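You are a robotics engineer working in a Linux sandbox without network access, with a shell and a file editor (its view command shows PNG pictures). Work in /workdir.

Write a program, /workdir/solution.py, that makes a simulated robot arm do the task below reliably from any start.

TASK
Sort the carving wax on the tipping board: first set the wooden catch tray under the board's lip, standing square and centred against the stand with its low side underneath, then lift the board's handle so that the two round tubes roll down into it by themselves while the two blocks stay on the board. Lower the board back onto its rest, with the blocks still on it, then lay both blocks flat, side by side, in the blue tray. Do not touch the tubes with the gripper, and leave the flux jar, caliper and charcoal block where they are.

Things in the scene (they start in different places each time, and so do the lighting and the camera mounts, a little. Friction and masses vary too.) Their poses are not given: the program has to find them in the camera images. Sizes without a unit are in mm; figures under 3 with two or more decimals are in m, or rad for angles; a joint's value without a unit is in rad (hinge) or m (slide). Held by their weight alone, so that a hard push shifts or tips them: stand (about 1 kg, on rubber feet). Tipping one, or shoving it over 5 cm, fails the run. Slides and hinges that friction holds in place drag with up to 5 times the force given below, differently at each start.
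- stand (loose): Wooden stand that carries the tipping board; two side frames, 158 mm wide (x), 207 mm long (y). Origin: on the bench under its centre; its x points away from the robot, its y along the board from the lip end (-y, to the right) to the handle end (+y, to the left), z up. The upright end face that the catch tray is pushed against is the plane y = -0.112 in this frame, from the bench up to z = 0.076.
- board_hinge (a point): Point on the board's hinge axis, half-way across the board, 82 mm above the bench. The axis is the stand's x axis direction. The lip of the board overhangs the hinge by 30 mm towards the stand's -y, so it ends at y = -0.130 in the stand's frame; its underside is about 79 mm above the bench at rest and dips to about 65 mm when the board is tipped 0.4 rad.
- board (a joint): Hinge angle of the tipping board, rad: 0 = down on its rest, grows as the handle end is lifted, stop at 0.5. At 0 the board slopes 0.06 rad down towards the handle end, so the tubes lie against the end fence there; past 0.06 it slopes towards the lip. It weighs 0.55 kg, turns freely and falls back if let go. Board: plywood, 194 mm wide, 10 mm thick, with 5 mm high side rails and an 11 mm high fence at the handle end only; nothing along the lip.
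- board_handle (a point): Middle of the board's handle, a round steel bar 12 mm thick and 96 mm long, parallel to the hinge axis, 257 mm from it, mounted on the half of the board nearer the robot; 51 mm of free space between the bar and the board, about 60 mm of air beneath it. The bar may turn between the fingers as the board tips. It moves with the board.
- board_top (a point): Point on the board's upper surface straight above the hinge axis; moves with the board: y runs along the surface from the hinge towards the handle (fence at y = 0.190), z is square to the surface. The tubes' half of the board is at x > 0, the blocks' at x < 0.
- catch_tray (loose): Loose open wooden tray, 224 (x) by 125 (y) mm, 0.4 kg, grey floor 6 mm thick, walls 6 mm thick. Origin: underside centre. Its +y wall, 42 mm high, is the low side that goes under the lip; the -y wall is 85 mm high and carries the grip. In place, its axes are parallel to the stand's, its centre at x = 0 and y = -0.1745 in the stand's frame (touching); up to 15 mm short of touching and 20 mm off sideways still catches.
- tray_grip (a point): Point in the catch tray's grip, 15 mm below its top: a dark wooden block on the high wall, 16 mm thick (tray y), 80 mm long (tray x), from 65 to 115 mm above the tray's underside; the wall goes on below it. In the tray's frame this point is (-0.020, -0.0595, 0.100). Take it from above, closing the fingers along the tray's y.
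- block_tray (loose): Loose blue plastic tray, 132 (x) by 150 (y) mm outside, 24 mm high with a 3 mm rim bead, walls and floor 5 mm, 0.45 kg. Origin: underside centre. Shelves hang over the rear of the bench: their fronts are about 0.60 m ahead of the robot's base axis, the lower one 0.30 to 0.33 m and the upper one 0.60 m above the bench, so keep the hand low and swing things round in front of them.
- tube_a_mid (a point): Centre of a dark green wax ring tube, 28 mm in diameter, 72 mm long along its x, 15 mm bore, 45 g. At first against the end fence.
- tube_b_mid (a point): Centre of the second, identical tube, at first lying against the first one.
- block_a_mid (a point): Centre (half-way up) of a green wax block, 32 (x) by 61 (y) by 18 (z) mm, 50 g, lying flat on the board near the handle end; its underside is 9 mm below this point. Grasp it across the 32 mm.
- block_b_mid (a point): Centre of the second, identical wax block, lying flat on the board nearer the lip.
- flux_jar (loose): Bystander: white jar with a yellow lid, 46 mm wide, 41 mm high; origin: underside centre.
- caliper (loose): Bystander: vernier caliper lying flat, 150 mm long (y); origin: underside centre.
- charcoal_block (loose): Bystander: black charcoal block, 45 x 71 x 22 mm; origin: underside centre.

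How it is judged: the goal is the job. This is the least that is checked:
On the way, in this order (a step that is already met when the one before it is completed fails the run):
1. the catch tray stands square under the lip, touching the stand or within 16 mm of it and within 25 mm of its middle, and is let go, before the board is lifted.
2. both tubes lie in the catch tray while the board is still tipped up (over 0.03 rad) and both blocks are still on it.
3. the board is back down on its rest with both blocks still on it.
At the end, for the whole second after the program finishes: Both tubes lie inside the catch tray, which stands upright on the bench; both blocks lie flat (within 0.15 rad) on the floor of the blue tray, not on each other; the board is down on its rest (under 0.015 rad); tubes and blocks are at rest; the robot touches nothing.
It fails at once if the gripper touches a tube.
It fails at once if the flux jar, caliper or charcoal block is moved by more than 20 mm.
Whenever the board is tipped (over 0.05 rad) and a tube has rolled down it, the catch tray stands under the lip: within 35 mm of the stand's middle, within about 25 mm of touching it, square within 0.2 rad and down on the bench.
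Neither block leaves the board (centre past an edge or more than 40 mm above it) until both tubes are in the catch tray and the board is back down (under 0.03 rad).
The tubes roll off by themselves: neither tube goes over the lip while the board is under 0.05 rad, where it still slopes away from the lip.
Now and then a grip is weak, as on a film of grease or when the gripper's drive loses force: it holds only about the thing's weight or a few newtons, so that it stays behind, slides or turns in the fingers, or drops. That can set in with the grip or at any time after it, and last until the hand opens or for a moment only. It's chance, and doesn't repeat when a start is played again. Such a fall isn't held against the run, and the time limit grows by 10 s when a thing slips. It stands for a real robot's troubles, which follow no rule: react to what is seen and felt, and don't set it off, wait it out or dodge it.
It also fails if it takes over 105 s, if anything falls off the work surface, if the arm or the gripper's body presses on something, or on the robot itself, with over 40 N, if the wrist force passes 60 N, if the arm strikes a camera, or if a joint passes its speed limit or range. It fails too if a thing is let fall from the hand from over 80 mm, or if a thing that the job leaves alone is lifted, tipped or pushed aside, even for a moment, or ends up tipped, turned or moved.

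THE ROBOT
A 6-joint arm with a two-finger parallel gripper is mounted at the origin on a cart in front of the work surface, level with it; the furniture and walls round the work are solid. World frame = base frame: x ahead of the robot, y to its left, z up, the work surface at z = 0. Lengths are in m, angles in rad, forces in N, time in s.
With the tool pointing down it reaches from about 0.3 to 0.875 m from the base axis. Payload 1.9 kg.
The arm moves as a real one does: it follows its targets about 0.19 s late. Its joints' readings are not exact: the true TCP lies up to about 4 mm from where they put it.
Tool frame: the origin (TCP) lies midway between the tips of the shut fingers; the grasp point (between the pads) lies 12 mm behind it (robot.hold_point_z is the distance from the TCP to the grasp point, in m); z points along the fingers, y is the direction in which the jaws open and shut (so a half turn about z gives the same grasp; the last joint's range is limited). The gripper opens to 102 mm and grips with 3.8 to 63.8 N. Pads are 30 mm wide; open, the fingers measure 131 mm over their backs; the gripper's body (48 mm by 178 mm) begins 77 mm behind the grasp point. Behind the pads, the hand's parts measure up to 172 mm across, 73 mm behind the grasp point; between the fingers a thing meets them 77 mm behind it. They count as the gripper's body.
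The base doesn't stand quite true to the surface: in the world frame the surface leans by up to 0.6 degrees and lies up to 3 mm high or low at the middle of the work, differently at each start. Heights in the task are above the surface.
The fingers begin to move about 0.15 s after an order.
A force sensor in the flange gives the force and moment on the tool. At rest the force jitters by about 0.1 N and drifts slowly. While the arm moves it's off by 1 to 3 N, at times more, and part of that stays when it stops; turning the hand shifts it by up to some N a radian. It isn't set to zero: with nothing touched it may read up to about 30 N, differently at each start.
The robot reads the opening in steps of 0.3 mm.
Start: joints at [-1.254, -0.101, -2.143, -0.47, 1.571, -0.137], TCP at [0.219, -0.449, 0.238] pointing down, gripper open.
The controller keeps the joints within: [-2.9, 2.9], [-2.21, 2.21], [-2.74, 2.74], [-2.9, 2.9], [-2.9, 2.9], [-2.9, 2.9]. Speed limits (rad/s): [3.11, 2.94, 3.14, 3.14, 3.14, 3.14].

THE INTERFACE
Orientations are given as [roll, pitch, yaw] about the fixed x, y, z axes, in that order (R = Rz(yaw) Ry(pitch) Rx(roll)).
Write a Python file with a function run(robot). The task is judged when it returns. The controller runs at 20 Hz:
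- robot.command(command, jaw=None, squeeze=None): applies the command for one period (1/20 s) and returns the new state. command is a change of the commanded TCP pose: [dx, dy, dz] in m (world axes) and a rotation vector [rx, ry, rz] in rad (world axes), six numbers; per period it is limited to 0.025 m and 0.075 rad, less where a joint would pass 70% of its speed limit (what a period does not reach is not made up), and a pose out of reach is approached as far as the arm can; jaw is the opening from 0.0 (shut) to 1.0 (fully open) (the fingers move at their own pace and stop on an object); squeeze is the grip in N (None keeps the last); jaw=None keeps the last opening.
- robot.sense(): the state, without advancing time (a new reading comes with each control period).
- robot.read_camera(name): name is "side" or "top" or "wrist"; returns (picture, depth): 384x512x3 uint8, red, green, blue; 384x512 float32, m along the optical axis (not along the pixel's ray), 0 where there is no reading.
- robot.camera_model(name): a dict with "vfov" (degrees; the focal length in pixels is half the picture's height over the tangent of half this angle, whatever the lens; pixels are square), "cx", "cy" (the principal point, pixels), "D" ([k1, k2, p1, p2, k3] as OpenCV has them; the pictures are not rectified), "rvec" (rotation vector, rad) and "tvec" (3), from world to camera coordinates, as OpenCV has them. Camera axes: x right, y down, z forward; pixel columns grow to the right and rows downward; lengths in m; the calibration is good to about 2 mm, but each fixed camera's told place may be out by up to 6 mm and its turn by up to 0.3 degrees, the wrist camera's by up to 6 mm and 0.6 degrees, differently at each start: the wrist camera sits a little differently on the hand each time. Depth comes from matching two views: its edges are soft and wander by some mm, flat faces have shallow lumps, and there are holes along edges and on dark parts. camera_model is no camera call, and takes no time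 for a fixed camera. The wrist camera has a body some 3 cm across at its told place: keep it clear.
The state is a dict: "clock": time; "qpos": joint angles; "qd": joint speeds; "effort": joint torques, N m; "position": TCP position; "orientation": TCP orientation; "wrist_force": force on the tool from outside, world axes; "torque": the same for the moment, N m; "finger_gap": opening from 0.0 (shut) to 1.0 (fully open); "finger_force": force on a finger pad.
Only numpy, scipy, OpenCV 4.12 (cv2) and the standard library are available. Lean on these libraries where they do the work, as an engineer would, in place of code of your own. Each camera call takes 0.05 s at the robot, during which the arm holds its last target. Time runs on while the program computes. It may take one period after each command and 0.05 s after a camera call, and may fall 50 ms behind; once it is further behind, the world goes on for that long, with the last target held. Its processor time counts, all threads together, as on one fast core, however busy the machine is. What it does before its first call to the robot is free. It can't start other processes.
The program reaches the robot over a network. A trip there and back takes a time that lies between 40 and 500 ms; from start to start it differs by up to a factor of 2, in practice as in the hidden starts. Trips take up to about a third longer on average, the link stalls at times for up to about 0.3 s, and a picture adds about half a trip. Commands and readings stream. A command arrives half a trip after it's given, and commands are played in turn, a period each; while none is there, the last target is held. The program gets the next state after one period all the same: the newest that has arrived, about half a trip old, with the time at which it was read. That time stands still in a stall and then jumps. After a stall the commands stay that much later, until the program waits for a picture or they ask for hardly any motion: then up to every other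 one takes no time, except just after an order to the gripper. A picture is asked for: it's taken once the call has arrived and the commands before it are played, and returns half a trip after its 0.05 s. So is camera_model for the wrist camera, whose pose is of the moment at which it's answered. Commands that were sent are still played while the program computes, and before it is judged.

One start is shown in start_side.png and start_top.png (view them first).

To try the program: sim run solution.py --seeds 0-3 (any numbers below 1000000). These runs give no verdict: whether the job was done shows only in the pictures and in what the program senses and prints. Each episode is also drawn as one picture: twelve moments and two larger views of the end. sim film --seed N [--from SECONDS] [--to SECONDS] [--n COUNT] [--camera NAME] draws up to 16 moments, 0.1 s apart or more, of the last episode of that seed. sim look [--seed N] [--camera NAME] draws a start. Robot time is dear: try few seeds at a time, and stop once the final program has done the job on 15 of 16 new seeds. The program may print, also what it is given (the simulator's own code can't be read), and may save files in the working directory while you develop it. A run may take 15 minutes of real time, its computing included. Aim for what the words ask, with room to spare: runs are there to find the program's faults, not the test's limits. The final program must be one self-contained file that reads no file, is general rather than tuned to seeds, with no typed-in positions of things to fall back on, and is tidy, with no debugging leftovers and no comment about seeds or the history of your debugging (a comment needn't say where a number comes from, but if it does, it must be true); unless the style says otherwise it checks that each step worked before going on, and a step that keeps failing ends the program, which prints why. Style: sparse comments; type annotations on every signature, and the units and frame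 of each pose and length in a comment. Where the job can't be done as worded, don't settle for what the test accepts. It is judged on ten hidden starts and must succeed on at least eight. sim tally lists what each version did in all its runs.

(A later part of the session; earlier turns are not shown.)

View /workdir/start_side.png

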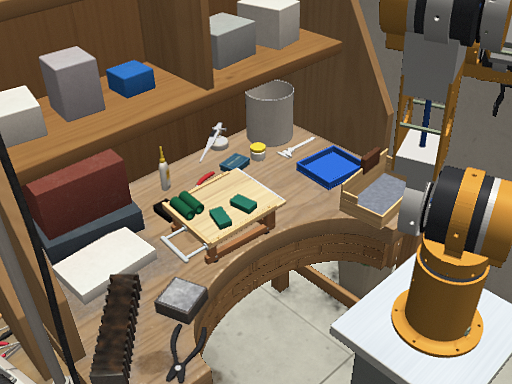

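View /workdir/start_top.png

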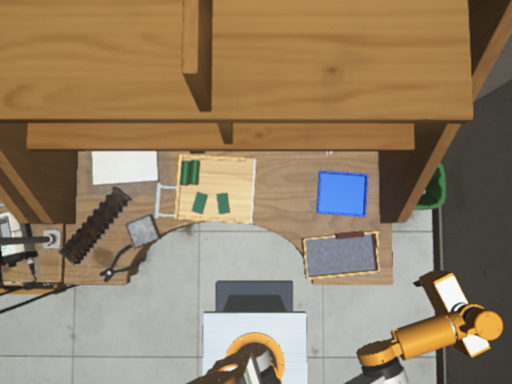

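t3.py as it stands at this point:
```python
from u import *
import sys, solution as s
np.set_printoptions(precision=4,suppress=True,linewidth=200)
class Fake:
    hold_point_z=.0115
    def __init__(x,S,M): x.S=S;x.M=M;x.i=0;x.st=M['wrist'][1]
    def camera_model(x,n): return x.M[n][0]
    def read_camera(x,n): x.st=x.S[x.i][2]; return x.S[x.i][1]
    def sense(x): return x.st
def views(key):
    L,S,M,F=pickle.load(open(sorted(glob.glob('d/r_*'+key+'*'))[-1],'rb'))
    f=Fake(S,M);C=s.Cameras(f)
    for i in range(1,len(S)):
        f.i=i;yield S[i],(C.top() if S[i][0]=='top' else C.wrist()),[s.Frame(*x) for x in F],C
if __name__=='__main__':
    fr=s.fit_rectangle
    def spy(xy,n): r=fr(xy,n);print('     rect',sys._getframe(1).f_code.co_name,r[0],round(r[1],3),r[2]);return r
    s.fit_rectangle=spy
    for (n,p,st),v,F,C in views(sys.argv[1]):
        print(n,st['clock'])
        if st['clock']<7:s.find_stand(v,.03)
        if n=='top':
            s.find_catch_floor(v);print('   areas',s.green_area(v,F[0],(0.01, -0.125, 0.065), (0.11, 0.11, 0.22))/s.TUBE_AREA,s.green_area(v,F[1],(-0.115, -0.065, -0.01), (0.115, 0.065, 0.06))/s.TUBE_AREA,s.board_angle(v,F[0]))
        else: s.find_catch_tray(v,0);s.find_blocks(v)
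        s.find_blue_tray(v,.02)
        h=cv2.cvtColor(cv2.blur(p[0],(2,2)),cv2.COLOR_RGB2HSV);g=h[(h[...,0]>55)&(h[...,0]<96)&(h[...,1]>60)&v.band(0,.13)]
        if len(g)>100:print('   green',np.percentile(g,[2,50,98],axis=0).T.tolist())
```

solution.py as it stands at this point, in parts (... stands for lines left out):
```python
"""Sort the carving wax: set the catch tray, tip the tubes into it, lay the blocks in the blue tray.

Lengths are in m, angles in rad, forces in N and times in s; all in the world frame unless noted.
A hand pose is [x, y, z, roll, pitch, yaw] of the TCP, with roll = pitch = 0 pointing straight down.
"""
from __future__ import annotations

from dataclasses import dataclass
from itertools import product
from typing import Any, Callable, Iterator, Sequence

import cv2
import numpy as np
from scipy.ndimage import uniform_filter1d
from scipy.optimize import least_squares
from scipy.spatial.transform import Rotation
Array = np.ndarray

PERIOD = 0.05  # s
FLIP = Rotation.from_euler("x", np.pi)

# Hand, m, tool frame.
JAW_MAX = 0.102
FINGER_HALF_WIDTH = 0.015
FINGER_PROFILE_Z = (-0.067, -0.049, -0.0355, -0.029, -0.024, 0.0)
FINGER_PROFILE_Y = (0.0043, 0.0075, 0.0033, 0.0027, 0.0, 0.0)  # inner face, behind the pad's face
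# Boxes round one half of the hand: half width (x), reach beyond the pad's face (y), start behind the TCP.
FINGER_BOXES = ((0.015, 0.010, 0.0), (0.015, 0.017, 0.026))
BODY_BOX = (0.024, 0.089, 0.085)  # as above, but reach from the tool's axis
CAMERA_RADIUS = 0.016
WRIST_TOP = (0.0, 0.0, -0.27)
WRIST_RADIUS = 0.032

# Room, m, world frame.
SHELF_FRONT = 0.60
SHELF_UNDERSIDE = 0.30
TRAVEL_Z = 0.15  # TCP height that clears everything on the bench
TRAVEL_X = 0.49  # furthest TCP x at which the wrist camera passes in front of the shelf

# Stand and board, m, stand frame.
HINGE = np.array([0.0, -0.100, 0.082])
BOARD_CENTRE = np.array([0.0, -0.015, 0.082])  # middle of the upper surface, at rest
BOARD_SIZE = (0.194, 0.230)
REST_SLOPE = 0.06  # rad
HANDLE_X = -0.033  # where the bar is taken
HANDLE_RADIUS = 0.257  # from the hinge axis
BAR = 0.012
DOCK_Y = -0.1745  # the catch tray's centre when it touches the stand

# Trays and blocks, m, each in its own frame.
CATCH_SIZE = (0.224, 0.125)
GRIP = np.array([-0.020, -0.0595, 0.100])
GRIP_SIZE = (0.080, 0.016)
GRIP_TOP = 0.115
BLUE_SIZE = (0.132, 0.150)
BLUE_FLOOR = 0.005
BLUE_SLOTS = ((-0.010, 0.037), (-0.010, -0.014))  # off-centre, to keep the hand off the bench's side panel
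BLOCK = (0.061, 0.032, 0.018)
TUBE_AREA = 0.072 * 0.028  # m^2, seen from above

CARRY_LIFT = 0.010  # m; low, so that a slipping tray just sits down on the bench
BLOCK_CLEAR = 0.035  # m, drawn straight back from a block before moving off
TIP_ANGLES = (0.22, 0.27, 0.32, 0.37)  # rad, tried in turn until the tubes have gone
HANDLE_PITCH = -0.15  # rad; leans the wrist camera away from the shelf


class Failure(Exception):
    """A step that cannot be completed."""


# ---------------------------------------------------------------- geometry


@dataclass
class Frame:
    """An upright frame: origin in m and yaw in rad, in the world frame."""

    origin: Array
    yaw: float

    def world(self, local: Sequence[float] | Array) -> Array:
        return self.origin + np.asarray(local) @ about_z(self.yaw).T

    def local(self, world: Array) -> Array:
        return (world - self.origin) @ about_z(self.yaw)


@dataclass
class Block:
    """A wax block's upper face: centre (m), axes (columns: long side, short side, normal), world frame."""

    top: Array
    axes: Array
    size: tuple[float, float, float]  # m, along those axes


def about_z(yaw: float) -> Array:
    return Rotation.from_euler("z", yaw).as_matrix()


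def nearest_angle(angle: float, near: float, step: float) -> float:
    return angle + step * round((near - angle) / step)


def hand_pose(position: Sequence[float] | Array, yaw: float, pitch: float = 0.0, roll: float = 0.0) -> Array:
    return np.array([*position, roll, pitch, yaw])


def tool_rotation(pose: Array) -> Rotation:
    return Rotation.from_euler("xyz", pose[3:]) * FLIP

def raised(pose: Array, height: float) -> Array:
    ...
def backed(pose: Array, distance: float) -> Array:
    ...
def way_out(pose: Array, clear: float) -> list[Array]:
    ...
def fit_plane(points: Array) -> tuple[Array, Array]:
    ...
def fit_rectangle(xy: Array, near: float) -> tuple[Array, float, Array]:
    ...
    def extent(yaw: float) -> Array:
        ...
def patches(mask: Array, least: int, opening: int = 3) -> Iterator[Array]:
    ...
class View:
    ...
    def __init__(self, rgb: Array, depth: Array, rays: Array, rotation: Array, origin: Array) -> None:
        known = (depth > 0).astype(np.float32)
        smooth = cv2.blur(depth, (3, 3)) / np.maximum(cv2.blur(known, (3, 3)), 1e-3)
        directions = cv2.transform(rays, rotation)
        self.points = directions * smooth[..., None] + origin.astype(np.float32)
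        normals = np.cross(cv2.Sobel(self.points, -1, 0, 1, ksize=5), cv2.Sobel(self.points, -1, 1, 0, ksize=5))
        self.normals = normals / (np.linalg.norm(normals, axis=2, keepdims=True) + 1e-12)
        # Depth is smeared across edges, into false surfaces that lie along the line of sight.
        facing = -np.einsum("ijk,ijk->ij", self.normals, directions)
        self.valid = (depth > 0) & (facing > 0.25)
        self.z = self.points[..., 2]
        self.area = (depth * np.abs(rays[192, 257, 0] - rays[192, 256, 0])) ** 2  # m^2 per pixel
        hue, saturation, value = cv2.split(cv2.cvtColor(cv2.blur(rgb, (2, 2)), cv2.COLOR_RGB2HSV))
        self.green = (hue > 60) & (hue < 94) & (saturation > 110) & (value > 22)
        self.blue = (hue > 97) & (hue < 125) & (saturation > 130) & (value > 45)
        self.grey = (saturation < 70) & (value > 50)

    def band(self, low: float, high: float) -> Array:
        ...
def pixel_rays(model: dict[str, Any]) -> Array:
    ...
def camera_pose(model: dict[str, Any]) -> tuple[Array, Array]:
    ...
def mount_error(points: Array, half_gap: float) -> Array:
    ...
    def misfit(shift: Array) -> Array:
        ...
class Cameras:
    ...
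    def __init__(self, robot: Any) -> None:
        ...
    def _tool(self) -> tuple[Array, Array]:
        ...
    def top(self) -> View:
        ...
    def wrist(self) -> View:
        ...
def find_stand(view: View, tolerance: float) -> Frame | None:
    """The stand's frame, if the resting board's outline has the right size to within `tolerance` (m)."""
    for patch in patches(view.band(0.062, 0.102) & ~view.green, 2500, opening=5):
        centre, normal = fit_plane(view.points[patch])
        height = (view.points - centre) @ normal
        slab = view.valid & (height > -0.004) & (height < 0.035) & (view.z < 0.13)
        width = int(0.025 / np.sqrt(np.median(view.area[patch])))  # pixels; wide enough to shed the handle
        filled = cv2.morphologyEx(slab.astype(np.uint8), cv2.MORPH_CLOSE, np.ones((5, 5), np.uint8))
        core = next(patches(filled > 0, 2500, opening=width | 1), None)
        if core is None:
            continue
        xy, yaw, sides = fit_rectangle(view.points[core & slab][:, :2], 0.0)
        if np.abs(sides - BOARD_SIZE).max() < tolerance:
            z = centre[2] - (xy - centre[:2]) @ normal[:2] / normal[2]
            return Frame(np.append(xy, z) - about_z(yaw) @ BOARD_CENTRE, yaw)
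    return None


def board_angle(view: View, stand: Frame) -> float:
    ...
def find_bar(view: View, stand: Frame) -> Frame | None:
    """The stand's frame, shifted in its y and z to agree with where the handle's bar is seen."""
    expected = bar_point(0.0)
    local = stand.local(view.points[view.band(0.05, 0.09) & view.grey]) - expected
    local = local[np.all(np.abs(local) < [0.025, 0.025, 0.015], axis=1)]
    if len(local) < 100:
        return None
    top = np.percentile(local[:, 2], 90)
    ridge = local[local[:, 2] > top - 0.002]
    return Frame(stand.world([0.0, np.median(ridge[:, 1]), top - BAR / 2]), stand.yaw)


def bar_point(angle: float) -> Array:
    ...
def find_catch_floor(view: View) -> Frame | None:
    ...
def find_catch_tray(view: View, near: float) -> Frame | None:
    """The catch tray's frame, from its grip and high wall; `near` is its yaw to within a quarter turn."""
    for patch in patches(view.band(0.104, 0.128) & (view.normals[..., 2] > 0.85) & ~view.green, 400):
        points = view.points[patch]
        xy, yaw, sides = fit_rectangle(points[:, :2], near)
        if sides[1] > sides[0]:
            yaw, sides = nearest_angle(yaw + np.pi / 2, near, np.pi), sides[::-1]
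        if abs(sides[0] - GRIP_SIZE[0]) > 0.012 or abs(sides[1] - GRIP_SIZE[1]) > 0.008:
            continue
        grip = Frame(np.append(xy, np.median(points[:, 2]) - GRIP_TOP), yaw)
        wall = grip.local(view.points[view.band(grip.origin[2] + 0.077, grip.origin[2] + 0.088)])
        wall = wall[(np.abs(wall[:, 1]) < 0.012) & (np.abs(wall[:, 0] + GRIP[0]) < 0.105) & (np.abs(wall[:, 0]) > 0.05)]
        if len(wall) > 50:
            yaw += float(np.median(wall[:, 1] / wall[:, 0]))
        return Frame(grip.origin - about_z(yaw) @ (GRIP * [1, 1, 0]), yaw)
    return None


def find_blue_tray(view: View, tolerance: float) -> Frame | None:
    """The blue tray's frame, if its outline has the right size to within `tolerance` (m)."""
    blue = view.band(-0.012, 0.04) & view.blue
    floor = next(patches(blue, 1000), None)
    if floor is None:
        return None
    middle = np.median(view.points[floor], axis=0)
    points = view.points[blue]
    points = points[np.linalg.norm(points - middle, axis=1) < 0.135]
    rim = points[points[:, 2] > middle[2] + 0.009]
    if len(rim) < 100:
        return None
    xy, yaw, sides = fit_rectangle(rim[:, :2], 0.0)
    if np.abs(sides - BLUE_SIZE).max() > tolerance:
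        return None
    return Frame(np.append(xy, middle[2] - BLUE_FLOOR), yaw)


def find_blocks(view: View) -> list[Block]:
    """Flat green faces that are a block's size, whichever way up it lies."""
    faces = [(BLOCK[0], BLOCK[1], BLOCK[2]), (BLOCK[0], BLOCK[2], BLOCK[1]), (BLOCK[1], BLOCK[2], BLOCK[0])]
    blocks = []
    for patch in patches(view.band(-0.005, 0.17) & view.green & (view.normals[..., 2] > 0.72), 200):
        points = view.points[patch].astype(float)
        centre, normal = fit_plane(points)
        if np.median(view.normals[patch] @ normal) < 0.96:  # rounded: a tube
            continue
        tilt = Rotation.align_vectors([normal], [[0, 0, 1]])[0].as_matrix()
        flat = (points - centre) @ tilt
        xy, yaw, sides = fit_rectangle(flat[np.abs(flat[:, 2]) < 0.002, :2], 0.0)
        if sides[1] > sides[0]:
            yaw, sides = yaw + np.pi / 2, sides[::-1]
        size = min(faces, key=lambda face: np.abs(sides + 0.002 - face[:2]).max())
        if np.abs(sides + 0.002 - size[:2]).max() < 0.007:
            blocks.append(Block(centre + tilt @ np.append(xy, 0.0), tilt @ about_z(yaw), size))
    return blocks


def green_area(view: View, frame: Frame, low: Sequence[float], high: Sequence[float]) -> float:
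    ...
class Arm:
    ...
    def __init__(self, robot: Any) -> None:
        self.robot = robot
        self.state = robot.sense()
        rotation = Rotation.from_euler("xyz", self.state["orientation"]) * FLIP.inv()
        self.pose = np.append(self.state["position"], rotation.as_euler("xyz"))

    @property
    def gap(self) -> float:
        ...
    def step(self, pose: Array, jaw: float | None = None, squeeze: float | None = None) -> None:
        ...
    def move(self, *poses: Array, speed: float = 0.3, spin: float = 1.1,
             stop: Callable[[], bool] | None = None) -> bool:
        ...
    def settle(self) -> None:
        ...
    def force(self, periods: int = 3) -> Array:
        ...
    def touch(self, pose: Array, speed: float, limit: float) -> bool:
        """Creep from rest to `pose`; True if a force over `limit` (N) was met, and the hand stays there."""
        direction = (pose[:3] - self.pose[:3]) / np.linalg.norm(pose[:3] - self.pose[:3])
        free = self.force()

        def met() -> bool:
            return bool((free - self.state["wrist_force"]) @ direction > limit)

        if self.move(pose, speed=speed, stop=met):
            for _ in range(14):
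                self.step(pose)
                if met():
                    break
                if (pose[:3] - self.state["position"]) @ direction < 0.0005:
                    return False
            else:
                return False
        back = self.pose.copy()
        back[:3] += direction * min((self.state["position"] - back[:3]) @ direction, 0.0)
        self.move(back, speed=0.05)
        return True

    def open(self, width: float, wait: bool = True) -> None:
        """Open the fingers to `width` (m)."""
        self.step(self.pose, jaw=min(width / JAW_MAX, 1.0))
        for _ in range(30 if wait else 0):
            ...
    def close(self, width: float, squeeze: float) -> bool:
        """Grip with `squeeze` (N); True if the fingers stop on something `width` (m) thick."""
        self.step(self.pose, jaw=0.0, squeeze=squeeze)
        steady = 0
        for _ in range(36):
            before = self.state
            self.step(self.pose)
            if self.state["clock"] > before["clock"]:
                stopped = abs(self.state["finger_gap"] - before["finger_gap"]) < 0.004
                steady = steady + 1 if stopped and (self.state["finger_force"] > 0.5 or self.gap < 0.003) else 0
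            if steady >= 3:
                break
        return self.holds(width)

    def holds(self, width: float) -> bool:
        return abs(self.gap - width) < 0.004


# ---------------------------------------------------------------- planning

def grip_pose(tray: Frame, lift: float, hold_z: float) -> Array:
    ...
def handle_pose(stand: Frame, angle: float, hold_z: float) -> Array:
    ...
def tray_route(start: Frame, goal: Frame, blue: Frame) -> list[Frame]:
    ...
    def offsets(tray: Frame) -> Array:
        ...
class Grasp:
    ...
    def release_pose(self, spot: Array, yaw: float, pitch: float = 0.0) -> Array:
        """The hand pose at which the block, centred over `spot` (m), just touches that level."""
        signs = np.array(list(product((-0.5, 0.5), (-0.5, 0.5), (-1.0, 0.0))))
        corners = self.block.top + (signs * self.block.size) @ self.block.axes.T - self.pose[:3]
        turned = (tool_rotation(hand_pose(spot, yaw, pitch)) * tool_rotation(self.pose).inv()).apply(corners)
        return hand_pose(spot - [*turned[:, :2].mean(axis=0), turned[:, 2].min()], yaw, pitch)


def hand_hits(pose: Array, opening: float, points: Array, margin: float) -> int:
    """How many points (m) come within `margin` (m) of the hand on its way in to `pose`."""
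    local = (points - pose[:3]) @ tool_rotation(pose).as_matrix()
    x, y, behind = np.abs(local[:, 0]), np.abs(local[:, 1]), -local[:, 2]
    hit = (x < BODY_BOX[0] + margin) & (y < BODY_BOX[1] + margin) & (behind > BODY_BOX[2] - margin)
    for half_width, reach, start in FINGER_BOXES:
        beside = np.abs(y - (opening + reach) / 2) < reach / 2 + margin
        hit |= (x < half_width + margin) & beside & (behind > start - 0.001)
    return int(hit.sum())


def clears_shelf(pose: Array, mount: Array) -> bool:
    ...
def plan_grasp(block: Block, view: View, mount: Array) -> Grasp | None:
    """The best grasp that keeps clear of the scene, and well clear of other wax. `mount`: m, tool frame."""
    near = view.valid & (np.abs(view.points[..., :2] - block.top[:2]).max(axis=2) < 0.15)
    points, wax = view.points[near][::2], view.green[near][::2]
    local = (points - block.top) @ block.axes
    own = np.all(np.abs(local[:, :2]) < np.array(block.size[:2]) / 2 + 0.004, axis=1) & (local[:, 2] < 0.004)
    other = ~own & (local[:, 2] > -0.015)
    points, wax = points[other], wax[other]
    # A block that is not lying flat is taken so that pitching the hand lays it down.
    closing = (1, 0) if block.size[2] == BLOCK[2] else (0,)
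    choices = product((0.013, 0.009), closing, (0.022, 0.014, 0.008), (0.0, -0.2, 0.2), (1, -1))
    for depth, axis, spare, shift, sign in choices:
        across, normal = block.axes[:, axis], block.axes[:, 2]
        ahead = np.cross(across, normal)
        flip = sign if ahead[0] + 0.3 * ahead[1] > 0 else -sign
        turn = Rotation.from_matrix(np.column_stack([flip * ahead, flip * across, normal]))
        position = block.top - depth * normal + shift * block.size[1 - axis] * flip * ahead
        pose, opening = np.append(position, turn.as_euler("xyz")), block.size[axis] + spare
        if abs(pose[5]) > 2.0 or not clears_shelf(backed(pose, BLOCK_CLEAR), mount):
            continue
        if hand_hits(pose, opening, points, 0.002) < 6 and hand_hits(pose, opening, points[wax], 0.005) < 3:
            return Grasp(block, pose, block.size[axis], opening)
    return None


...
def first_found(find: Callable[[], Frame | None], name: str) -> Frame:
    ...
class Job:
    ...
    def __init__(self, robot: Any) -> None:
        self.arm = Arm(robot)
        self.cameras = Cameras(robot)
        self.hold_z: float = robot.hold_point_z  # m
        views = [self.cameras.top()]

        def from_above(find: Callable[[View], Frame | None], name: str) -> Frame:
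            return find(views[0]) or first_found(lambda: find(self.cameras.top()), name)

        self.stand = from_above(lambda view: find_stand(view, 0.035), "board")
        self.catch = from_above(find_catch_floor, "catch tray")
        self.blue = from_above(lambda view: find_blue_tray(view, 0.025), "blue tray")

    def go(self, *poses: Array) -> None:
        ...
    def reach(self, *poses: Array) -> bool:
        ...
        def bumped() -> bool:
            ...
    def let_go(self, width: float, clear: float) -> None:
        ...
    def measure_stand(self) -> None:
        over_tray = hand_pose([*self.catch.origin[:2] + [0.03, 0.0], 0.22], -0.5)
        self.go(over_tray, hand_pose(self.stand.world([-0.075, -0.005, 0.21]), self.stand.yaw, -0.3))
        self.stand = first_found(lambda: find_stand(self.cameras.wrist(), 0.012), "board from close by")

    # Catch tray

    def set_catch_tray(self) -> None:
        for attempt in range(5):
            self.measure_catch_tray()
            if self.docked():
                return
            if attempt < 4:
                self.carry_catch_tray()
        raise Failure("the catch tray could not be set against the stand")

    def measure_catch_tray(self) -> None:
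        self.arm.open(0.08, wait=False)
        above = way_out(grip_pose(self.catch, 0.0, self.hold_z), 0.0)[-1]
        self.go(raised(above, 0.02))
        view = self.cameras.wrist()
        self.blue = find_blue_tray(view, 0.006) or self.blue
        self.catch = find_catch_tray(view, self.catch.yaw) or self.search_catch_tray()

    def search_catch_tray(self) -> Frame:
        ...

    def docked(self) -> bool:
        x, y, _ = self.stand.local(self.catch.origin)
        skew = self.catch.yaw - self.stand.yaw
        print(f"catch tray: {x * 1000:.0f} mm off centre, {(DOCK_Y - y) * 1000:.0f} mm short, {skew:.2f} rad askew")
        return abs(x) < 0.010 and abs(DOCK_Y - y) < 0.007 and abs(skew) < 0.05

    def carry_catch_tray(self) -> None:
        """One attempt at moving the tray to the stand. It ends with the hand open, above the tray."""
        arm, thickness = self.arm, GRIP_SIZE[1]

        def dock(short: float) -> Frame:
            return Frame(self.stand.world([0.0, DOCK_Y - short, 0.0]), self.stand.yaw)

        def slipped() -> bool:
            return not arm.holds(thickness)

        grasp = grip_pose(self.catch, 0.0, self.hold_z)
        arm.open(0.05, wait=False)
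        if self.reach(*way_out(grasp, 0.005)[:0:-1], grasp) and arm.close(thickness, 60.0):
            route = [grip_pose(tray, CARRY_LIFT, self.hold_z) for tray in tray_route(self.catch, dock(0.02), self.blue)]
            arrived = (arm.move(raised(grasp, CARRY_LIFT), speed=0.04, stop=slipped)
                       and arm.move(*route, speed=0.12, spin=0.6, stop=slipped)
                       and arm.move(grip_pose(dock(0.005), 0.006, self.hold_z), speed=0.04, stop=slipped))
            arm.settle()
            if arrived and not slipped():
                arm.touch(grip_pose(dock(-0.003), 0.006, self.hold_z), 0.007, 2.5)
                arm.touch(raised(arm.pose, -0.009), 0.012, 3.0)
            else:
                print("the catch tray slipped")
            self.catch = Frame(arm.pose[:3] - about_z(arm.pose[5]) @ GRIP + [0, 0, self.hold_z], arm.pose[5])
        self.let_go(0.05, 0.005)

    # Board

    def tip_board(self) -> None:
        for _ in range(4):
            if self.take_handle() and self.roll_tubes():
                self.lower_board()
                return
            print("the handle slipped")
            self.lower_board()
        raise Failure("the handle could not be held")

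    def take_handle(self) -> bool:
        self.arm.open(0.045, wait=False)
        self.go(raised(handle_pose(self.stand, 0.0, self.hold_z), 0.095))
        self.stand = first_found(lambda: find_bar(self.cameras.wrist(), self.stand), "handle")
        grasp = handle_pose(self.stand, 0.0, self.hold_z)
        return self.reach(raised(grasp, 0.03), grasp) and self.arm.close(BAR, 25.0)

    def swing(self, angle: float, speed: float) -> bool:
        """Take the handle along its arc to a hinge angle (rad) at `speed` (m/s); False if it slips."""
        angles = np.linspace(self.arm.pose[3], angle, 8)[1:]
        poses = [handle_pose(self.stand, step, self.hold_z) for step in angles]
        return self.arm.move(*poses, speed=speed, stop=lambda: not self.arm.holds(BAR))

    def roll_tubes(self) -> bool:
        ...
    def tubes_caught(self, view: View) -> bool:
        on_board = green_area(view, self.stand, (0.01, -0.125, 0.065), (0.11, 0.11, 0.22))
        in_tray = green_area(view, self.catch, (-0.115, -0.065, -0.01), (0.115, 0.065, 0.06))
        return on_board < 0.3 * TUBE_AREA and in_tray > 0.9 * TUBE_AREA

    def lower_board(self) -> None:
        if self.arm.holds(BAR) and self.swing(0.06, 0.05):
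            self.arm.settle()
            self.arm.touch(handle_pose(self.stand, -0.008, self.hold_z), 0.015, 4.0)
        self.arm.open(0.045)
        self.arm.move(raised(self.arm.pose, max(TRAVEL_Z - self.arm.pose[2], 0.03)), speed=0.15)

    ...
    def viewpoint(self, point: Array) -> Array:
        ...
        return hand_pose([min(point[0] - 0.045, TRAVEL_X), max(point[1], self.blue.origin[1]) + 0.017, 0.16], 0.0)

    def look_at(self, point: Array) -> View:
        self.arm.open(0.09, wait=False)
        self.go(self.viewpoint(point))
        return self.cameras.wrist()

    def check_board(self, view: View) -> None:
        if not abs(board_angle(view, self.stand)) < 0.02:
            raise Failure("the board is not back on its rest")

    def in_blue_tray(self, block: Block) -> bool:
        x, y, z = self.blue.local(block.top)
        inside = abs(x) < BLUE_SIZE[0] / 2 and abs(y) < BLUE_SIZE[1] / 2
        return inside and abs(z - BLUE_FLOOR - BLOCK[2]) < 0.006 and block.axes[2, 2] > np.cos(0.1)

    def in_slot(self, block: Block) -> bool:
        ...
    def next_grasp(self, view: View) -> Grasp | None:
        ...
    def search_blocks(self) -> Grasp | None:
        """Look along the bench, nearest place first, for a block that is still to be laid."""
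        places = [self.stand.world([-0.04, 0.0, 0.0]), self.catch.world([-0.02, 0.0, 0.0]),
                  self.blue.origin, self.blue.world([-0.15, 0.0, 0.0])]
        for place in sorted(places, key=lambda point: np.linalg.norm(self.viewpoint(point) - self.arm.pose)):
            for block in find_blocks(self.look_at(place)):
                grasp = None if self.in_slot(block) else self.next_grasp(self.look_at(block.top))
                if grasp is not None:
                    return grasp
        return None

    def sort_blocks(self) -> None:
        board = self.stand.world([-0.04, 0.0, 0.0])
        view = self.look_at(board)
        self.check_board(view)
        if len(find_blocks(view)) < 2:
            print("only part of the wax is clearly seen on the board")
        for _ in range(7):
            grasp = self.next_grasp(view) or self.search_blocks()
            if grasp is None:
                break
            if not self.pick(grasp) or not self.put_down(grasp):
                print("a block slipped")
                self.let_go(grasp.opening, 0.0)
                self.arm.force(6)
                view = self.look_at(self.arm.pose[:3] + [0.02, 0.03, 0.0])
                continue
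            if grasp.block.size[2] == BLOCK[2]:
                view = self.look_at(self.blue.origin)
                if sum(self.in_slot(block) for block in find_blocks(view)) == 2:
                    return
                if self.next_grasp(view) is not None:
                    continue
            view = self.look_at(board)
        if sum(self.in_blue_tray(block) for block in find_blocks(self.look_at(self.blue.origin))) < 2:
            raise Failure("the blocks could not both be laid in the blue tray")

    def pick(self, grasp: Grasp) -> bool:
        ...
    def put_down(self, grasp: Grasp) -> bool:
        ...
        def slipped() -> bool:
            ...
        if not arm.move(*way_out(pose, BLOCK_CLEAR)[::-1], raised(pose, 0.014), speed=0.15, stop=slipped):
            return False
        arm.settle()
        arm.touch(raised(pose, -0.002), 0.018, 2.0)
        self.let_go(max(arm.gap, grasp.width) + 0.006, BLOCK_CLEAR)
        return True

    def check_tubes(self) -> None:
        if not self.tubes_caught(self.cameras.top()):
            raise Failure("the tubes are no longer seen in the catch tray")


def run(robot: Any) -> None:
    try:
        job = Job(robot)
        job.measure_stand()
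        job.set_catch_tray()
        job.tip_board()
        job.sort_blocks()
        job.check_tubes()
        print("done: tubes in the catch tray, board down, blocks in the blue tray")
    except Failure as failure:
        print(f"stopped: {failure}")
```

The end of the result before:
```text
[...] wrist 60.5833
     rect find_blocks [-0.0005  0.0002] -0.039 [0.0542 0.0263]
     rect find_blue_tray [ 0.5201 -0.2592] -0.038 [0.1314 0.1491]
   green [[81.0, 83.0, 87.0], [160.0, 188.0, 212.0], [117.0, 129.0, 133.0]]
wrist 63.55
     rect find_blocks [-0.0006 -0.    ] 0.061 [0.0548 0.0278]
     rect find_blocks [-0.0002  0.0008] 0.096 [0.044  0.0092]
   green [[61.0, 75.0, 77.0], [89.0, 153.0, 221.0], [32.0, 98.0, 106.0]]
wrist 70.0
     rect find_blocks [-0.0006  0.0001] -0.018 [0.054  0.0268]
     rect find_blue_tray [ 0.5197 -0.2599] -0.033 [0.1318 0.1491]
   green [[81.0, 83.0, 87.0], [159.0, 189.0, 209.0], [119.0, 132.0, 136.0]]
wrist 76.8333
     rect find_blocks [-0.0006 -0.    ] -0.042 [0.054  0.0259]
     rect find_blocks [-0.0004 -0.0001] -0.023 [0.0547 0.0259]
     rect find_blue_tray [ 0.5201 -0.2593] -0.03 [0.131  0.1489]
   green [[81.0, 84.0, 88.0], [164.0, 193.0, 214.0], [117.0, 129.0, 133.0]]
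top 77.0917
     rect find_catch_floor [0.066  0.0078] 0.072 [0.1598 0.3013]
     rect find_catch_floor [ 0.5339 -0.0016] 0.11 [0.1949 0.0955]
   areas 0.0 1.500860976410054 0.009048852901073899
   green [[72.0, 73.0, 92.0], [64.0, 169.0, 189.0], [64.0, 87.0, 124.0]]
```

```bash
cd /workdir; for s in $(seq 10 33); do sim look --seed $s --camera top; done | sed 's/picture: //' > looks.txt
python3 - <<'E'
from t3 import *
ims=[]
for f in open('looks.txt').read().split():
    im=cv2.imread(f)[140:290,140:410];h=cv2.cvtColor(im,cv2.COLOR_BGR2HSV).astype(int)
    q=lambda r,c:np.median(h[r-140:r-132,c-140:c-132].reshape(-1,3),0).astype(int)
    ra=lambda r,c:np.median(im[r-140:r-132,c-140:c-132,0]/im[r-140:r-132,c-140:c-132,2]).round(2)
    print('bench',q(180,280),ra(180,280),'floor',q(248,340),ra(248,340),'blue',q(188,338),'board',q(168,215));ims.append(im)
cv2.imwrite('m1.png',np.vstack([np.hstack(ims[i:i+6]) for i in range(0,24,6)]))
for (n,p,st),v,F,C in views('17267'):
    if n=='top':
        b=v.band(-.012,.04)&v.blue;print(b.sum(),v.blue.sum(),[x.sum() for x in s.patches(b,100)],np.percentile(v.z[b],[10,50,80,90,99]))
E
```

View /workdir/m1.png

```text
bench [ 18 104 194] 0.59 floor [106  16 158] 1.07 blue [106 159 244] board [ 24  79 244]
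bench [ 16 102 181] 0.6 floor [ 94  19 159] 1.08 blue [109 204 233] board [ 23  84 235]
bench [ 16  97 162] 0.62 floor [109  26 135] 1.11 blue [106 162 247] board [ 23  83 235]
bench [ 16  90 172] 0.65 floor [114  40 167] 1.18 blue [107 174 242] board [ 18  81 231]
bench [ 17 103 201] 0.6 floor [116  10 158] 1.04 blue [107 181 241] board [ 24  82 239]
bench [ 16  86 169] 0.66 floor [117  33 148] 1.15 blue [103 145 251] board [ 18  89 207]
bench [ 17  86 181] 0.66 floor [105  40 169] 1.19 blue [107 184 250] board [ 22  75 230]
bench [ 18  94 158] 0.63 floor [103  33 133] 1.15 blue [108 178 205] board [ 21  83 204]
bench [ 17 111 186] 0.57 floor [139   9 145] 1.01 blue [108 185 230] board [ 23  84 249]
bench [ 17  89 169] 0.65 floor [110  43 170] 1.2 blue [109 185 228] board [ 24  71 236]
bench [ 16 112 172] 0.56 floor [  4   4 122] 0.98 blue [112 164 184] board [ 20 103 229]
bench [ 16  90 154] 0.65 floor [114  23 144] 1.1 blue [108 181 238] board [ 22  79 227]
bench [ 16  88 160] 0.65 floor [110  45 132] 1.21 blue [106 173 248] board [ 22  75 226]
bench [ 17 116 195] 0.55 floor [ 20  21 158] 0.92 blue [108 196 228] board [ 25  89 246]
bench [ 17  92 177] 0.64 floor [110  35 173] 1.16 blue [104 169 252] board [ 22  86 232]
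bench [ 16  89 151] 0.65 floor [115  32 148] 1.14 blue [110 192 198] board [ 18  81 185]
bench [ 16  94 183] 0.63 floor [114  27 149] 1.12 blue [106 159 251] board [ 18  86 233]
bench [ 17  91 180] 0.64 floor [113  43 179] 1.2 blue [109 189 238] board [ 20  79 227]
bench [ 16 102 170] 0.6 floor [105  28 136] 1.12 blue [108 187 234] board [ 22  87 241]
bench [ 18  98 181] 0.62 floor [106  36 159] 1.17 blue [109 188 227] board [ 23  76 243]
bench [ 16  99 170] 0.61 floor [109  32 155] 1.14 blue [110 195 222] board [ 23  87 239]
bench [ 16  89 151] 0.65 floor [110  36 152] 1.17 blue [107 162 245] board [ 17  85 205]
bench [ 15 100 154] 0.61 floor [114  35 143] 1.16 blue [107 190 243] board [ 18  94 199]
bench [ 16 100 172] 0.61 floor [111  20 141] 1.09 blue [109 203 230] board [ 23  81 235]
2125 2131 [np.int64(2036)] [0.0006 0.005  0.0087 0.0116 0.0168]
2126 2134 [np.int64(2036)] [0.001  0.0044 0.0089 0.0115 0.016 ]
2126 2145 [np.int64(2036)] [0.001  0.0041 0.0083 0.0118 0.0161]
793 1049 [np.int64(724)] [0.0017 0.0053 0.0107 0.0131 0.0193]
```

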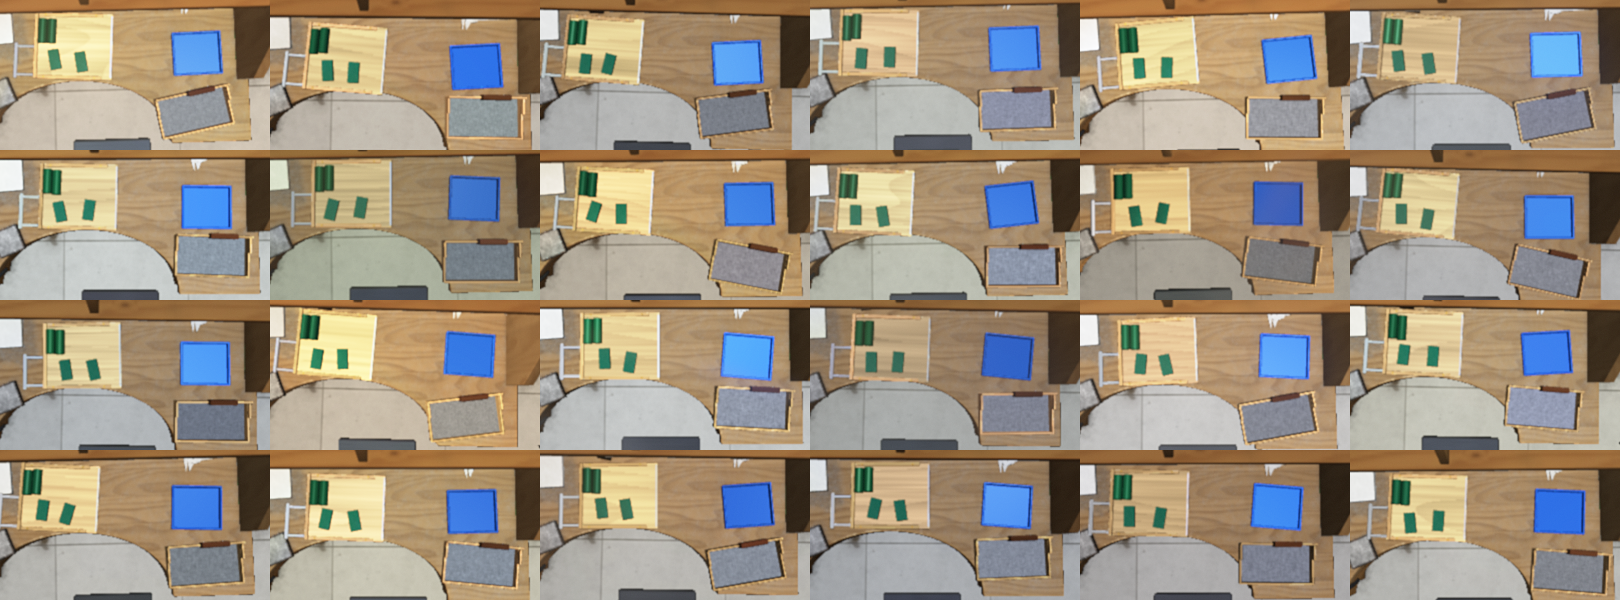

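```bash
cd /workdir; python3 - <<'E'
s=open('solution.py').read()
def rep(a,b):
    global s
    assert s.count(a)==1,(s.count(a),a)
    s=s.replace(a,b)
def between(a,b,new):
    global s
    i=s.index(a);j=s.index(b,i);s=s[:i]+new+s[j:]
between("        hue, saturation, value","    def band",'''        rgb = cv2.blur(rgb, (2, 2))
        hue, saturation, value = cv2.split(cv2.cvtColor(rgb, cv2.COLOR_RGB2HSV))
        self.green = (hue > 48) & (hue < 94) & (saturation > 65) & (value > 25)
        self.blue = (hue > 97) & (hue < 125) & (saturation > 95) & (value > 45)
        self.grey = (rgb[..., 2] > 0.8 * rgb[..., 0]) & (saturation < 80)

''')
rep("CARRY_LIFT =","EDGE_LOSS = 0.007  # m by which soft depth edges shrink a face in the wrist camera\nCARRY_LIFT =")
rep("np.abs(sides - BOARD_SIZE).max() < tolerance","np.abs(sides + EDGE_LOSS - BOARD_SIZE).max() < tolerance")
rep("abs(sides[0] - GRIP_SIZE[0]) > 0.012 or abs(sides[1] - GRIP_SIZE[1]) > 0.008","np.abs(sides + EDGE_LOSS - GRIP_SIZE).max() > 0.01")
rep("np.abs(sides + 0.002 - face[:2])","np.abs(sides + EDGE_LOSS - face[:2])")
rep("np.abs(sides + 0.002 - size[:2]).max() < 0.007","np.abs(sides + EDGE_LOSS - size[:2]).max() < 0.007")
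rep("view.band(0.05, 0.09) & view.grey]","view.band(0.05, 0.09)]")
between("    points = points[np.linalg.norm(points - middle","    if np.abs(sides - BLUE_SIZE)",'''    points = points[np.linalg.norm(points - middle, axis=1) < 0.135]
    xy, yaw, sides = fit_rectangle(points[:, :2], 0.0)
''')
rep("FINGER_BOXES = ((0.015, 0.010, 0.0), (0.015, 0.017, 0.026))\nBODY_BOX = (0.024, 0.089, 0.085)","FINGER_BOXES = ((0.015, 0.010, 0.0), (0.015, 0.017, 0.026), (0.018, 0.035, 0.084))\nBODY_BOX = (0.024, 0.089, 0.088)")
rep("# Boxes round one half of the hand:","# Boxes round a finger:")
rep("        self.pose = np.append(self.state[\"position\"], rotation.as_euler(\"xyz\"))\n","        self.pose = np.append(self.state[\"position\"], rotation.as_euler(\"xyz\"))\n        self.squeeze = 0.0  # N\n")
rep("        self.step(self.pose, jaw=0.0, squeeze=squeeze)\n","        self.squeeze = squeeze\n        self.step(self.pose, jaw=0.0, squeeze=squeeze)\n")
rep('''        return abs(self.gap - width) < 0.004
''','''        return abs(self.gap - width) < 0.004

    def holds_firmly(self, width: float) -> bool:
        return self.holds(width) and self.state["finger_force"] > 0.4 * self.squeeze
''')
between("        if self.move(pose, speed=speed, stop=met):","    def open(",'''        if self.move(pose, speed=speed, stop=met):
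            for _ in range(14):
                self.step(pose)
                if met() or (pose[:3] - self.state["position"]) @ direction < 0.0012:
                    break
        if not met():
            return False
        back = self.pose.copy()
        back[:3] += direction * min((self.state["position"] - back[:3]) @ direction - 0.0005, 0.0)
        self.move(back, speed=0.08)
        return True

''')
# grasp planner
between("@dataclass\nclass Grasp","def hand_hits",'''@dataclass
class Grasp:
    """A hand pose on a block, with the widths (m) of the block and of the opened fingers."""

    block: Block
    pose: Array
    width: float
    opening: float
    lean: float  # rad, the hand's pitch from the block's normal

    def release_pose(self, spot: Array, yaw: float, pitch: float) -> Array:
        """The hand pose at which the block, centred over `spot` (m), just touches that level."""
        signs = np.array(list(product((-0.5, 0.5), (-0.5, 0.5), (-1.0, 0.0))))
        corners = self.block.top + (signs * self.block.size) @ self.block.axes.T - self.pose[:3]
        turned = (tool_rotation(hand_pose(spot, yaw, pitch)) * tool_rotation(self.pose).inv()).apply(corners)
        return hand_pose(spot - [*turned[:, :2].mean(axis=0), turned[:, 2].min()], yaw, pitch)


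''')
between("    choices = product(","    return None\n\n\n# ---------------------------------------------------------------- the job",'''    entries = ((0.013, 0.0), (0.009, 0.0), (0.009, -0.3))  # depth under the top face (m), lean (rad)
    shifts = (0.0, -0.2, 0.2, -0.33, 0.33)  # along the block, as a share of its length
    for (depth, lean), axis, spare, shift, sign in product(entries, closing, (0.022, 0.014, 0.008), shifts, (1, -1)):
        across, normal = block.axes[:, axis], block.axes[:, 2]
        ahead = np.cross(across, normal)
        flip = sign if ahead[0] + 0.3 * ahead[1] > 0 else -sign
        turn = Rotation.from_matrix(np.column_stack([flip * ahead, flip * across, normal]))
        position = block.top - depth * normal + shift * block.size[1 - axis] * flip * ahead
        pose = np.append(position, (turn * Rotation.from_euler("y", lean)).as_euler("xyz"))
        opening = block.size[axis] + spare
        if abs(pose[5]) > 2.0 or not clears_shelf(backed(pose, BLOCK_CLEAR), mount):
            continue
        if hand_hits(pose, opening, points, 0.002) < 6 and hand_hits(pose, opening, points[wax], 0.005) < 3:
            return Grasp(block, pose, block.size[axis], opening, lean)
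''')
rep('''        views = [self.cameras.top()]

        def from_above(find: Callable[[View], Frame | None], name: str) -> Frame:
            return find(views[0]) or''','''        overview = self.cameras.top()

        def from_above(find: Callable[[View], Frame | None], name: str) -> Frame:
            return find(overview) or''')
between("    def set_catch_tray","    def measure_catch_tray",'''    def set_catch_tray(self) -> None:
        self.measure_catch_tray()
        for _ in range(6):
            self.carry_catch_tray()
            self.measure_catch_tray()
            if self.docked():
                return
        raise Failure("the catch tray could not be set against the stand")

''')
between("    def carry_catch_tray","    # Board",'''    def carry_catch_tray(self) -> None:
        """One attempt at moving the tray to the stand. It ends with the hand open, above the tray."""
        arm, grasp = self.arm, grip_pose(self.catch, 0.0, self.hold_z)
        arm.open(0.05, wait=False)
        if self.reach(*way_out(grasp, 0.005)[:0:-1], grasp):
            empty = arm.force()[2]
            if arm.close(GRIP_SIZE[1], TRAY_SQUEEZE) and self.wheel_to_stand(empty):
                arm.touch(grip_pose(self.dock(-0.003), 0.006, self.hold_z), 0.007, 2.0)
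                arm.touch(raised(arm.pose, -0.0065), 0.012, 3.0)
            else:
                print("the grip on the catch tray was weak")
                arm.settle()
                if arm.holds(GRIP_SIZE[1]) and arm.pose[2] > grasp[2] + 0.003:
                    arm.touch(raised(arm.pose, grasp[2] + 0.001 - arm.pose[2]), 0.012, 3.0)
            self.catch = Frame(arm.pose[:3] - about_z(arm.pose[5]) @ GRIP + [0, 0, self.hold_z], arm.pose[5])
        self.let_go(0.05, 0.005)

    def dock(self, short: float) -> Frame:
        """The catch tray's frame when it stands square and centred, `short` (m) of touching the stand."""
        return Frame(self.stand.world([0.0, DOCK_Y - short, 0.0]), self.stand.yaw)

    def wheel_to_stand(self, empty: float) -> bool:
        """Carry the gripped tray almost to the stand; False if it slips. `empty`: unloaded wrist force z (N)."""
        arm = self.arm
        loads: deque[float] = deque(maxlen=6)  # N

        def weak() -> bool:
            return not arm.holds_firmly(GRIP_SIZE[1])

        def slipped() -> bool:
            loads.append(empty - arm.state["wrist_force"][2])
            return weak() or (len(loads) == loads.maxlen and np.mean(loads) < LEAST_TRAY_LOAD)

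        if not arm.move(raised(arm.pose, CARRY_LIFT), speed=0.04, stop=weak):
            return False
        arm.settle()
        route = [grip_pose(tray, CARRY_LIFT, self.hold_z) for tray in tray_route(self.catch, self.dock(0.02), self.blue)]
        if empty - arm.force(2)[2] < LEAST_TRAY_LOAD or not arm.move(*route, speed=0.12, spin=0.6, stop=slipped):
            return False
        if not arm.move(grip_pose(self.dock(0.005), 0.006, self.hold_z), speed=0.04, stop=slipped):
            return False
        arm.settle()
        return not slipped()

''')
rep("from dataclasses","from collections import deque\nfrom dataclasses")
rep("BLOCK_CLEAR =","LEAST_TRAY_LOAD = 1.8  # N; with less on the wrist the bench is carrying the tray\nTRAY_SQUEEZE, BAR_SQUEEZE, BLOCK_SQUEEZE = 60.0, 25.0, 20.0  # N\nBLOCK_CLEAR =")
rep("self.arm.close(BAR, 25.0)","self.arm.close(BAR, BAR_SQUEEZE)")
between("    def tip_board","    def take_handle",'''    def tip_board(self) -> View:
        """Roll the tubes off and lower the board. Returns a wrist picture of the blocks on it."""
        for _ in range(5):
            rolled = self.take_handle() and self.roll_tubes()
            self.lower_board()
            if not rolled:
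                print("the grip on the handle was weak")
                continue
            view = self.look_at(self.stand.world(BLOCK_HALF))
            if not abs(board_angle(view, self.stand)) < 0.02:
                raise Failure("the board is not back on its rest")
            wax = green_area(view, self.stand, (-0.1, -0.13, 0.07), (0.1, 0.1, 0.13)) / (BLOCK[0] * BLOCK[1])
            if wax < 1.4:
                raise Failure("a block has left the board")
            if wax < 2.7:
                return view
            print("a tube is still on the board")
        raise Failure("the tubes could not be tipped off the board")

''')
rep("HANDLE_X =","BLOCK_HALF = (-0.04, 0.0, 0.0)  # middle of the blocks' half of the board\nHANDLE_X =")
rep("in_tray > 0.9 * TUBE_AREA","in_tray > 0.7 * TUBE_AREA")
rep("self.swing(0.06, 0.05)","self.swing(0.07, 0.05)")
rep("handle_pose(self.stand, -0.008, self.hold_z), 0.015, 4.0)","handle_pose(self.stand, -0.003, self.hold_z), 0.018, 4.0)")
between("    def check_board","    def in_blue_tray","")
rep("places = [self.stand.world([-0.04, 0.0, 0.0]),","places = [self.stand.world(BLOCK_HALF),")
between("    def sort_blocks","    def check_tubes",'''    def sort_blocks(self, view: View) -> None:
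        """Lay both blocks in the blue tray, starting from a wrist picture of the board."""
        for _ in range(9):
            grasp = self.next_grasp(view) or self.search_blocks()
            if grasp is None:
                break
            if not self.pick(grasp):
                print("the grip on a block was weak")
                view = self.look_at(grasp.block.top)
            elif not self.put_down(grasp):
                print("a block fell from the hand")
                self.let_go(grasp.opening, 0.0)
                view = self.look_at(self.arm.pose[:3] + [0.02, 0.03, 0.0])
            elif grasp.block.size[2] != BLOCK[2]:
                view = self.look_at(self.stand.world(BLOCK_HALF))
            else:
                view = self.look_at(self.blue.origin)
                if sum(self.in_slot(block) for block in find_blocks(view)) == 2:
                    return
                if self.next_grasp(view) is None:
                    view = self.look_at(self.stand.world(BLOCK_HALF))
        if sum(self.in_blue_tray(block) for block in find_blocks(self.look_at(self.blue.origin))) < 2:
            raise Failure("the blocks could not both be laid in the blue tray")

    def pick(self, grasp: Grasp) -> bool:
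        """Lift a block to travel height. If the grip is weak, leave the block and come up empty."""
        arm, out = self.arm, way_out(grasp.pose, BLOCK_CLEAR)
        arm.open(grasp.opening, wait=False)
        if self.reach(*out[::-1], grasp.pose) and arm.close(grasp.width, BLOCK_SQUEEZE):
            if arm.move(*out, speed=0.12, stop=lambda: not arm.holds_firmly(grasp.width)):
                return True
            arm.settle()
            if arm.gap > EMPTY_GAP:
                above = [pose for pose in out[::-1] if pose[2] < arm.pose[2]]
                arm.move(*above, arm.pose, speed=0.1)
                arm.touch(raised(grasp.pose, -0.001), 0.03, 2.0)
        arm.open(grasp.opening)
        arm.move(*(pose for pose in out[:-1] if pose[2] > arm.pose[2]), out[-1], speed=0.15)
        return False

    def put_down(self, grasp: Grasp) -> bool:
        """Lay the held block in the blue tray, or topple it on the board if it is not flat; False if lost."""
        arm = self.arm

        def lost() -> bool:
            return arm.gap < EMPTY_GAP

        if grasp.block.size[2] == BLOCK[2]:
            if not arm.move(self.viewpoint(self.blue.origin), speed=0.3, stop=lost):
                return False
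            arm.settle()
            view = self.cameras.wrist()
            self.blue = find_blue_tray(view, 0.008) or self.blue
            # Gripped by its ends, the block is turned so that any lean is away from the side panel.
            turn = 0.0 if grasp.width == BLOCK[1] else -np.pi / 2 if grasp.lean else np.pi / 2
            pose = grasp.release_pose(self.free_slot(view), self.blue.yaw + turn, grasp.lean)
        else:
            pose = grasp.release_pose(self.stand.world(TOPPLE_SPOT), self.stand.yaw, grasp.lean + TOPPLE_PITCH)
        if lost() or not arm.move(*way_out(pose, BLOCK_CLEAR)[::-1], raised(pose, 0.014), speed=0.15, stop=lost):
            return False
        arm.settle()
        arm.touch(raised(pose, -0.0005), 0.018, 2.0)
        self.let_go(max(arm.gap, grasp.width) + 0.006, BLOCK_CLEAR)
        return True

    def free_slot(self, view: View) -> Array:
        """The place (m) on the blue tray's floor with the least wax round it."""
        def crowding(slot: tuple[float, float]) -> int:
            x, y = slot
            return round(1e4 * green_area(view, self.blue, (x - 0.035, y - 0.026, 0.0), (x + 0.035, y + 0.026, 0.04)))

        return self.blue.world([*min(BLUE_SLOTS, key=crowding), BLUE_FLOOR])

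''')
rep("arm.move(*above, arm.pose, speed=0.1)","arm.move(arm.pose, *above, speed=0.1)")
rep("        job.tip_board()\n        job.sort_blocks()","        job.sort_blocks(job.tip_board())")
rep("HANDLE_X =","TOPPLE_SPOT = (-0.03, -0.07, 0.085)  # free board near the lip, for laying down a block that fell on edge\nHANDLE_X =")
rep("HANDLE_PITCH =","TOPPLE_PITCH = -0.7  # rad; past the angle at which a block on edge falls flat\nHANDLE_PITCH =")
rep("FINGER_HALF_WIDTH = 0.015\n","EMPTY_GAP = 0.004\nFINGER_HALF_WIDTH = 0.015\n")
open('solution.py','w').write(s)
E
python3 t3.py 17267 | grep -v green
python3 - <<'E'
from t3 import *
for (n,p,st),v,F,C in views('17267'):
    if n=='wrist': print(st['clock'],len(s.find_blocks(v)),s.green_area(v,F[0],(-0.1, -0.13, 0.07), (0.1, 0.1, 0.13))/.061/.032, s.find_bar(v,F[0]))
E
```

```text
top 0.6083
     rect find_stand [0.5286 0.1639] 0.081 [0.18   0.2119]
     rect find_catch_floor [0.039  0.0088] -0.034 [0.209  0.3031]
     rect find_catch_floor [ 0.3382 -0.2743] 0.182 [0.0996 0.2012]
   areas 1.4589213172993845 0.0 0.001586347250418299
     rect find_blue_tray [ 0.5146 -0.2534] -0.049 [0.1328 0.155 ]
top 0.9083
     rect find_stand [0.5279 0.1644] 0.076 [0.1806 0.2155]
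     rect find_catch_floor [0.0364 0.0095] -0.006 [0.2084 0.3057]
     rect find_catch_floor [ 0.3384 -0.2736] 0.189 [0.1002 0.2004]
   areas 1.4645477113801808 0.0 0.0036992560855926906
     rect find_blue_tray [ 0.5146 -0.2532] -0.045 [0.1326 0.1547]
wrist 4.5917
     rect find_stand [0.5333 0.156 ] 0.082 [0.1848 0.2214]
     rect find_blocks [ 0.0002 -0.    ] -0.031 [0.0545 0.0259]
     rect find_blocks [-0.0001  0.    ] 0.059 [0.0537 0.027 ]
wrist 7.475
     rect find_catch_tray [ 0.4105 -0.2858] 0.167 [0.0097 0.071 ]
     rect find_blue_tray [ 0.518  -0.2594] -0.046 [0.1306 0.1469]
wrist 19.8917
     rect find_catch_tray [ 0.5319 -0.0653] 0.08 [0.0708 0.0097]
     rect find_blue_tray [ 0.5224 -0.2566] -0.033 [0.1302 0.1469]
wrist 22.6833
     rect find_blocks [-0.0004 -0.    ] 0.054 [0.0558 0.0283]
     rect find_blocks [0.0058 0.003 ] 0.168 [0.0548 0.0122]
top 27.5583
     rect find_catch_floor [ 0.0348 -0.0264] 0.021 [0.2119 0.2278]
     rect find_catch_floor [ 0.535 -0.002] 0.102 [0.196  0.0932]
   areas 0.0 1.7912097973749042 0.23318822636874845
     rect find_blue_tray [ 0.5147 -0.2531] -0.051 [0.133  0.1547]
wrist 34.3833
     rect find_blocks [-0.0009 -0.0001] -0.031 [0.0541 0.0281]
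     rect find_blocks [-0.0006  0.0001] 0.049 [0.0545 0.0281]
     rect find_blocks [0.0004 0.0011] 0.103 [0.0442 0.0083]
wrist 41.125
     rect find_blocks [-0.0011 -0.    ] -0.052 [0.0548 0.0272]
     rect find_blocks [-0.0008  0.0001] 0.062 [0.0547 0.0284]
wrist 47.6583
     rect find_blocks [-0.0009 -0.    ] -0.033 [0.0545 0.0273]
     rect find_blocks [-0.0007  0.0002] 0.043 [0.0543 0.0286]
wrist 53.95
     rect find_blue_tray [ 0.5205 -0.2596] -0.043 [0.1287 0.1477]
wrist 60.5833
     rect find_blocks [-0.0005  0.0002] -0.039 [0.0542 0.0263]
     rect find_blue_tray [ 0.5203 -0.2593] -0.042 [0.1302 0.1474]
wrist 63.55
     rect find_blocks [-0.0006  0.    ] 0.061 [0.0548 0.0278]
     rect find_blocks [-0.0002  0.0008] 0.096 [0.044  0.0092]
wrist 70.0
     rect find_blocks [-0.0006  0.0001] -0.018 [0.054  0.0268]
     rect find_blue_tray [ 0.5202 -0.2596] -0.039 [0.1297 0.1472]
wrist 76.8333
     rect find_blocks [-0.0006 -0.    ] -0.042 [0.054  0.0259]
     rect find_blocks [-0.0004 -0.0001] -0.023 [0.0547 0.0259]
     rect find_blue_tray [ 0.5202 -0.2593] -0.035 [0.1297 0.1478]
top 77.0917
     rect find_catch_floor [0.066  0.0078] 0.072 [0.1598 0.3013]
     rect find_catch_floor [ 0.5342 -0.0018] 0.106 [0.1941 0.0955]
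   areas 0.0 1.793686163774322 0.009048852901073899
4.5917 2 3.7381346299328277 Frame(origin=array([0.5322, 0.1698, 0.0005]), yaw=0.08163686324977507)
7.475 0 0.0 None
19.8917 0 0.2191331465136962 None
22.6833 2 2.813770256356382 Frame(origin=array([0.532 , 0.1727, 0.0014]), yaw=0.08163686324977507)
34.3833 2 1.8975962254936334 Frame(origin=array([0.5322, 0.1698, 0.0015]), yaw=0.08163686324977507)
41.125 2 1.8897721854985126 Frame(origin=array([0.5322, 0.1701, 0.0012]), yaw=0.08163686324977507)
47.6583 2 1.891804324676756 Frame(origin=array([0.5322, 0.1699, 0.0013]), yaw=0.08163686324977507)
53.95 0 0.0 None
60.5833 1 0.0 None
63.55 1 0.9690511582388741 Frame(origin=array([0.5321, 0.1703, 0.0012]), yaw=0.08163686324977507)
70.0 1 0.0 None
76.8333 2 0.0 None
```

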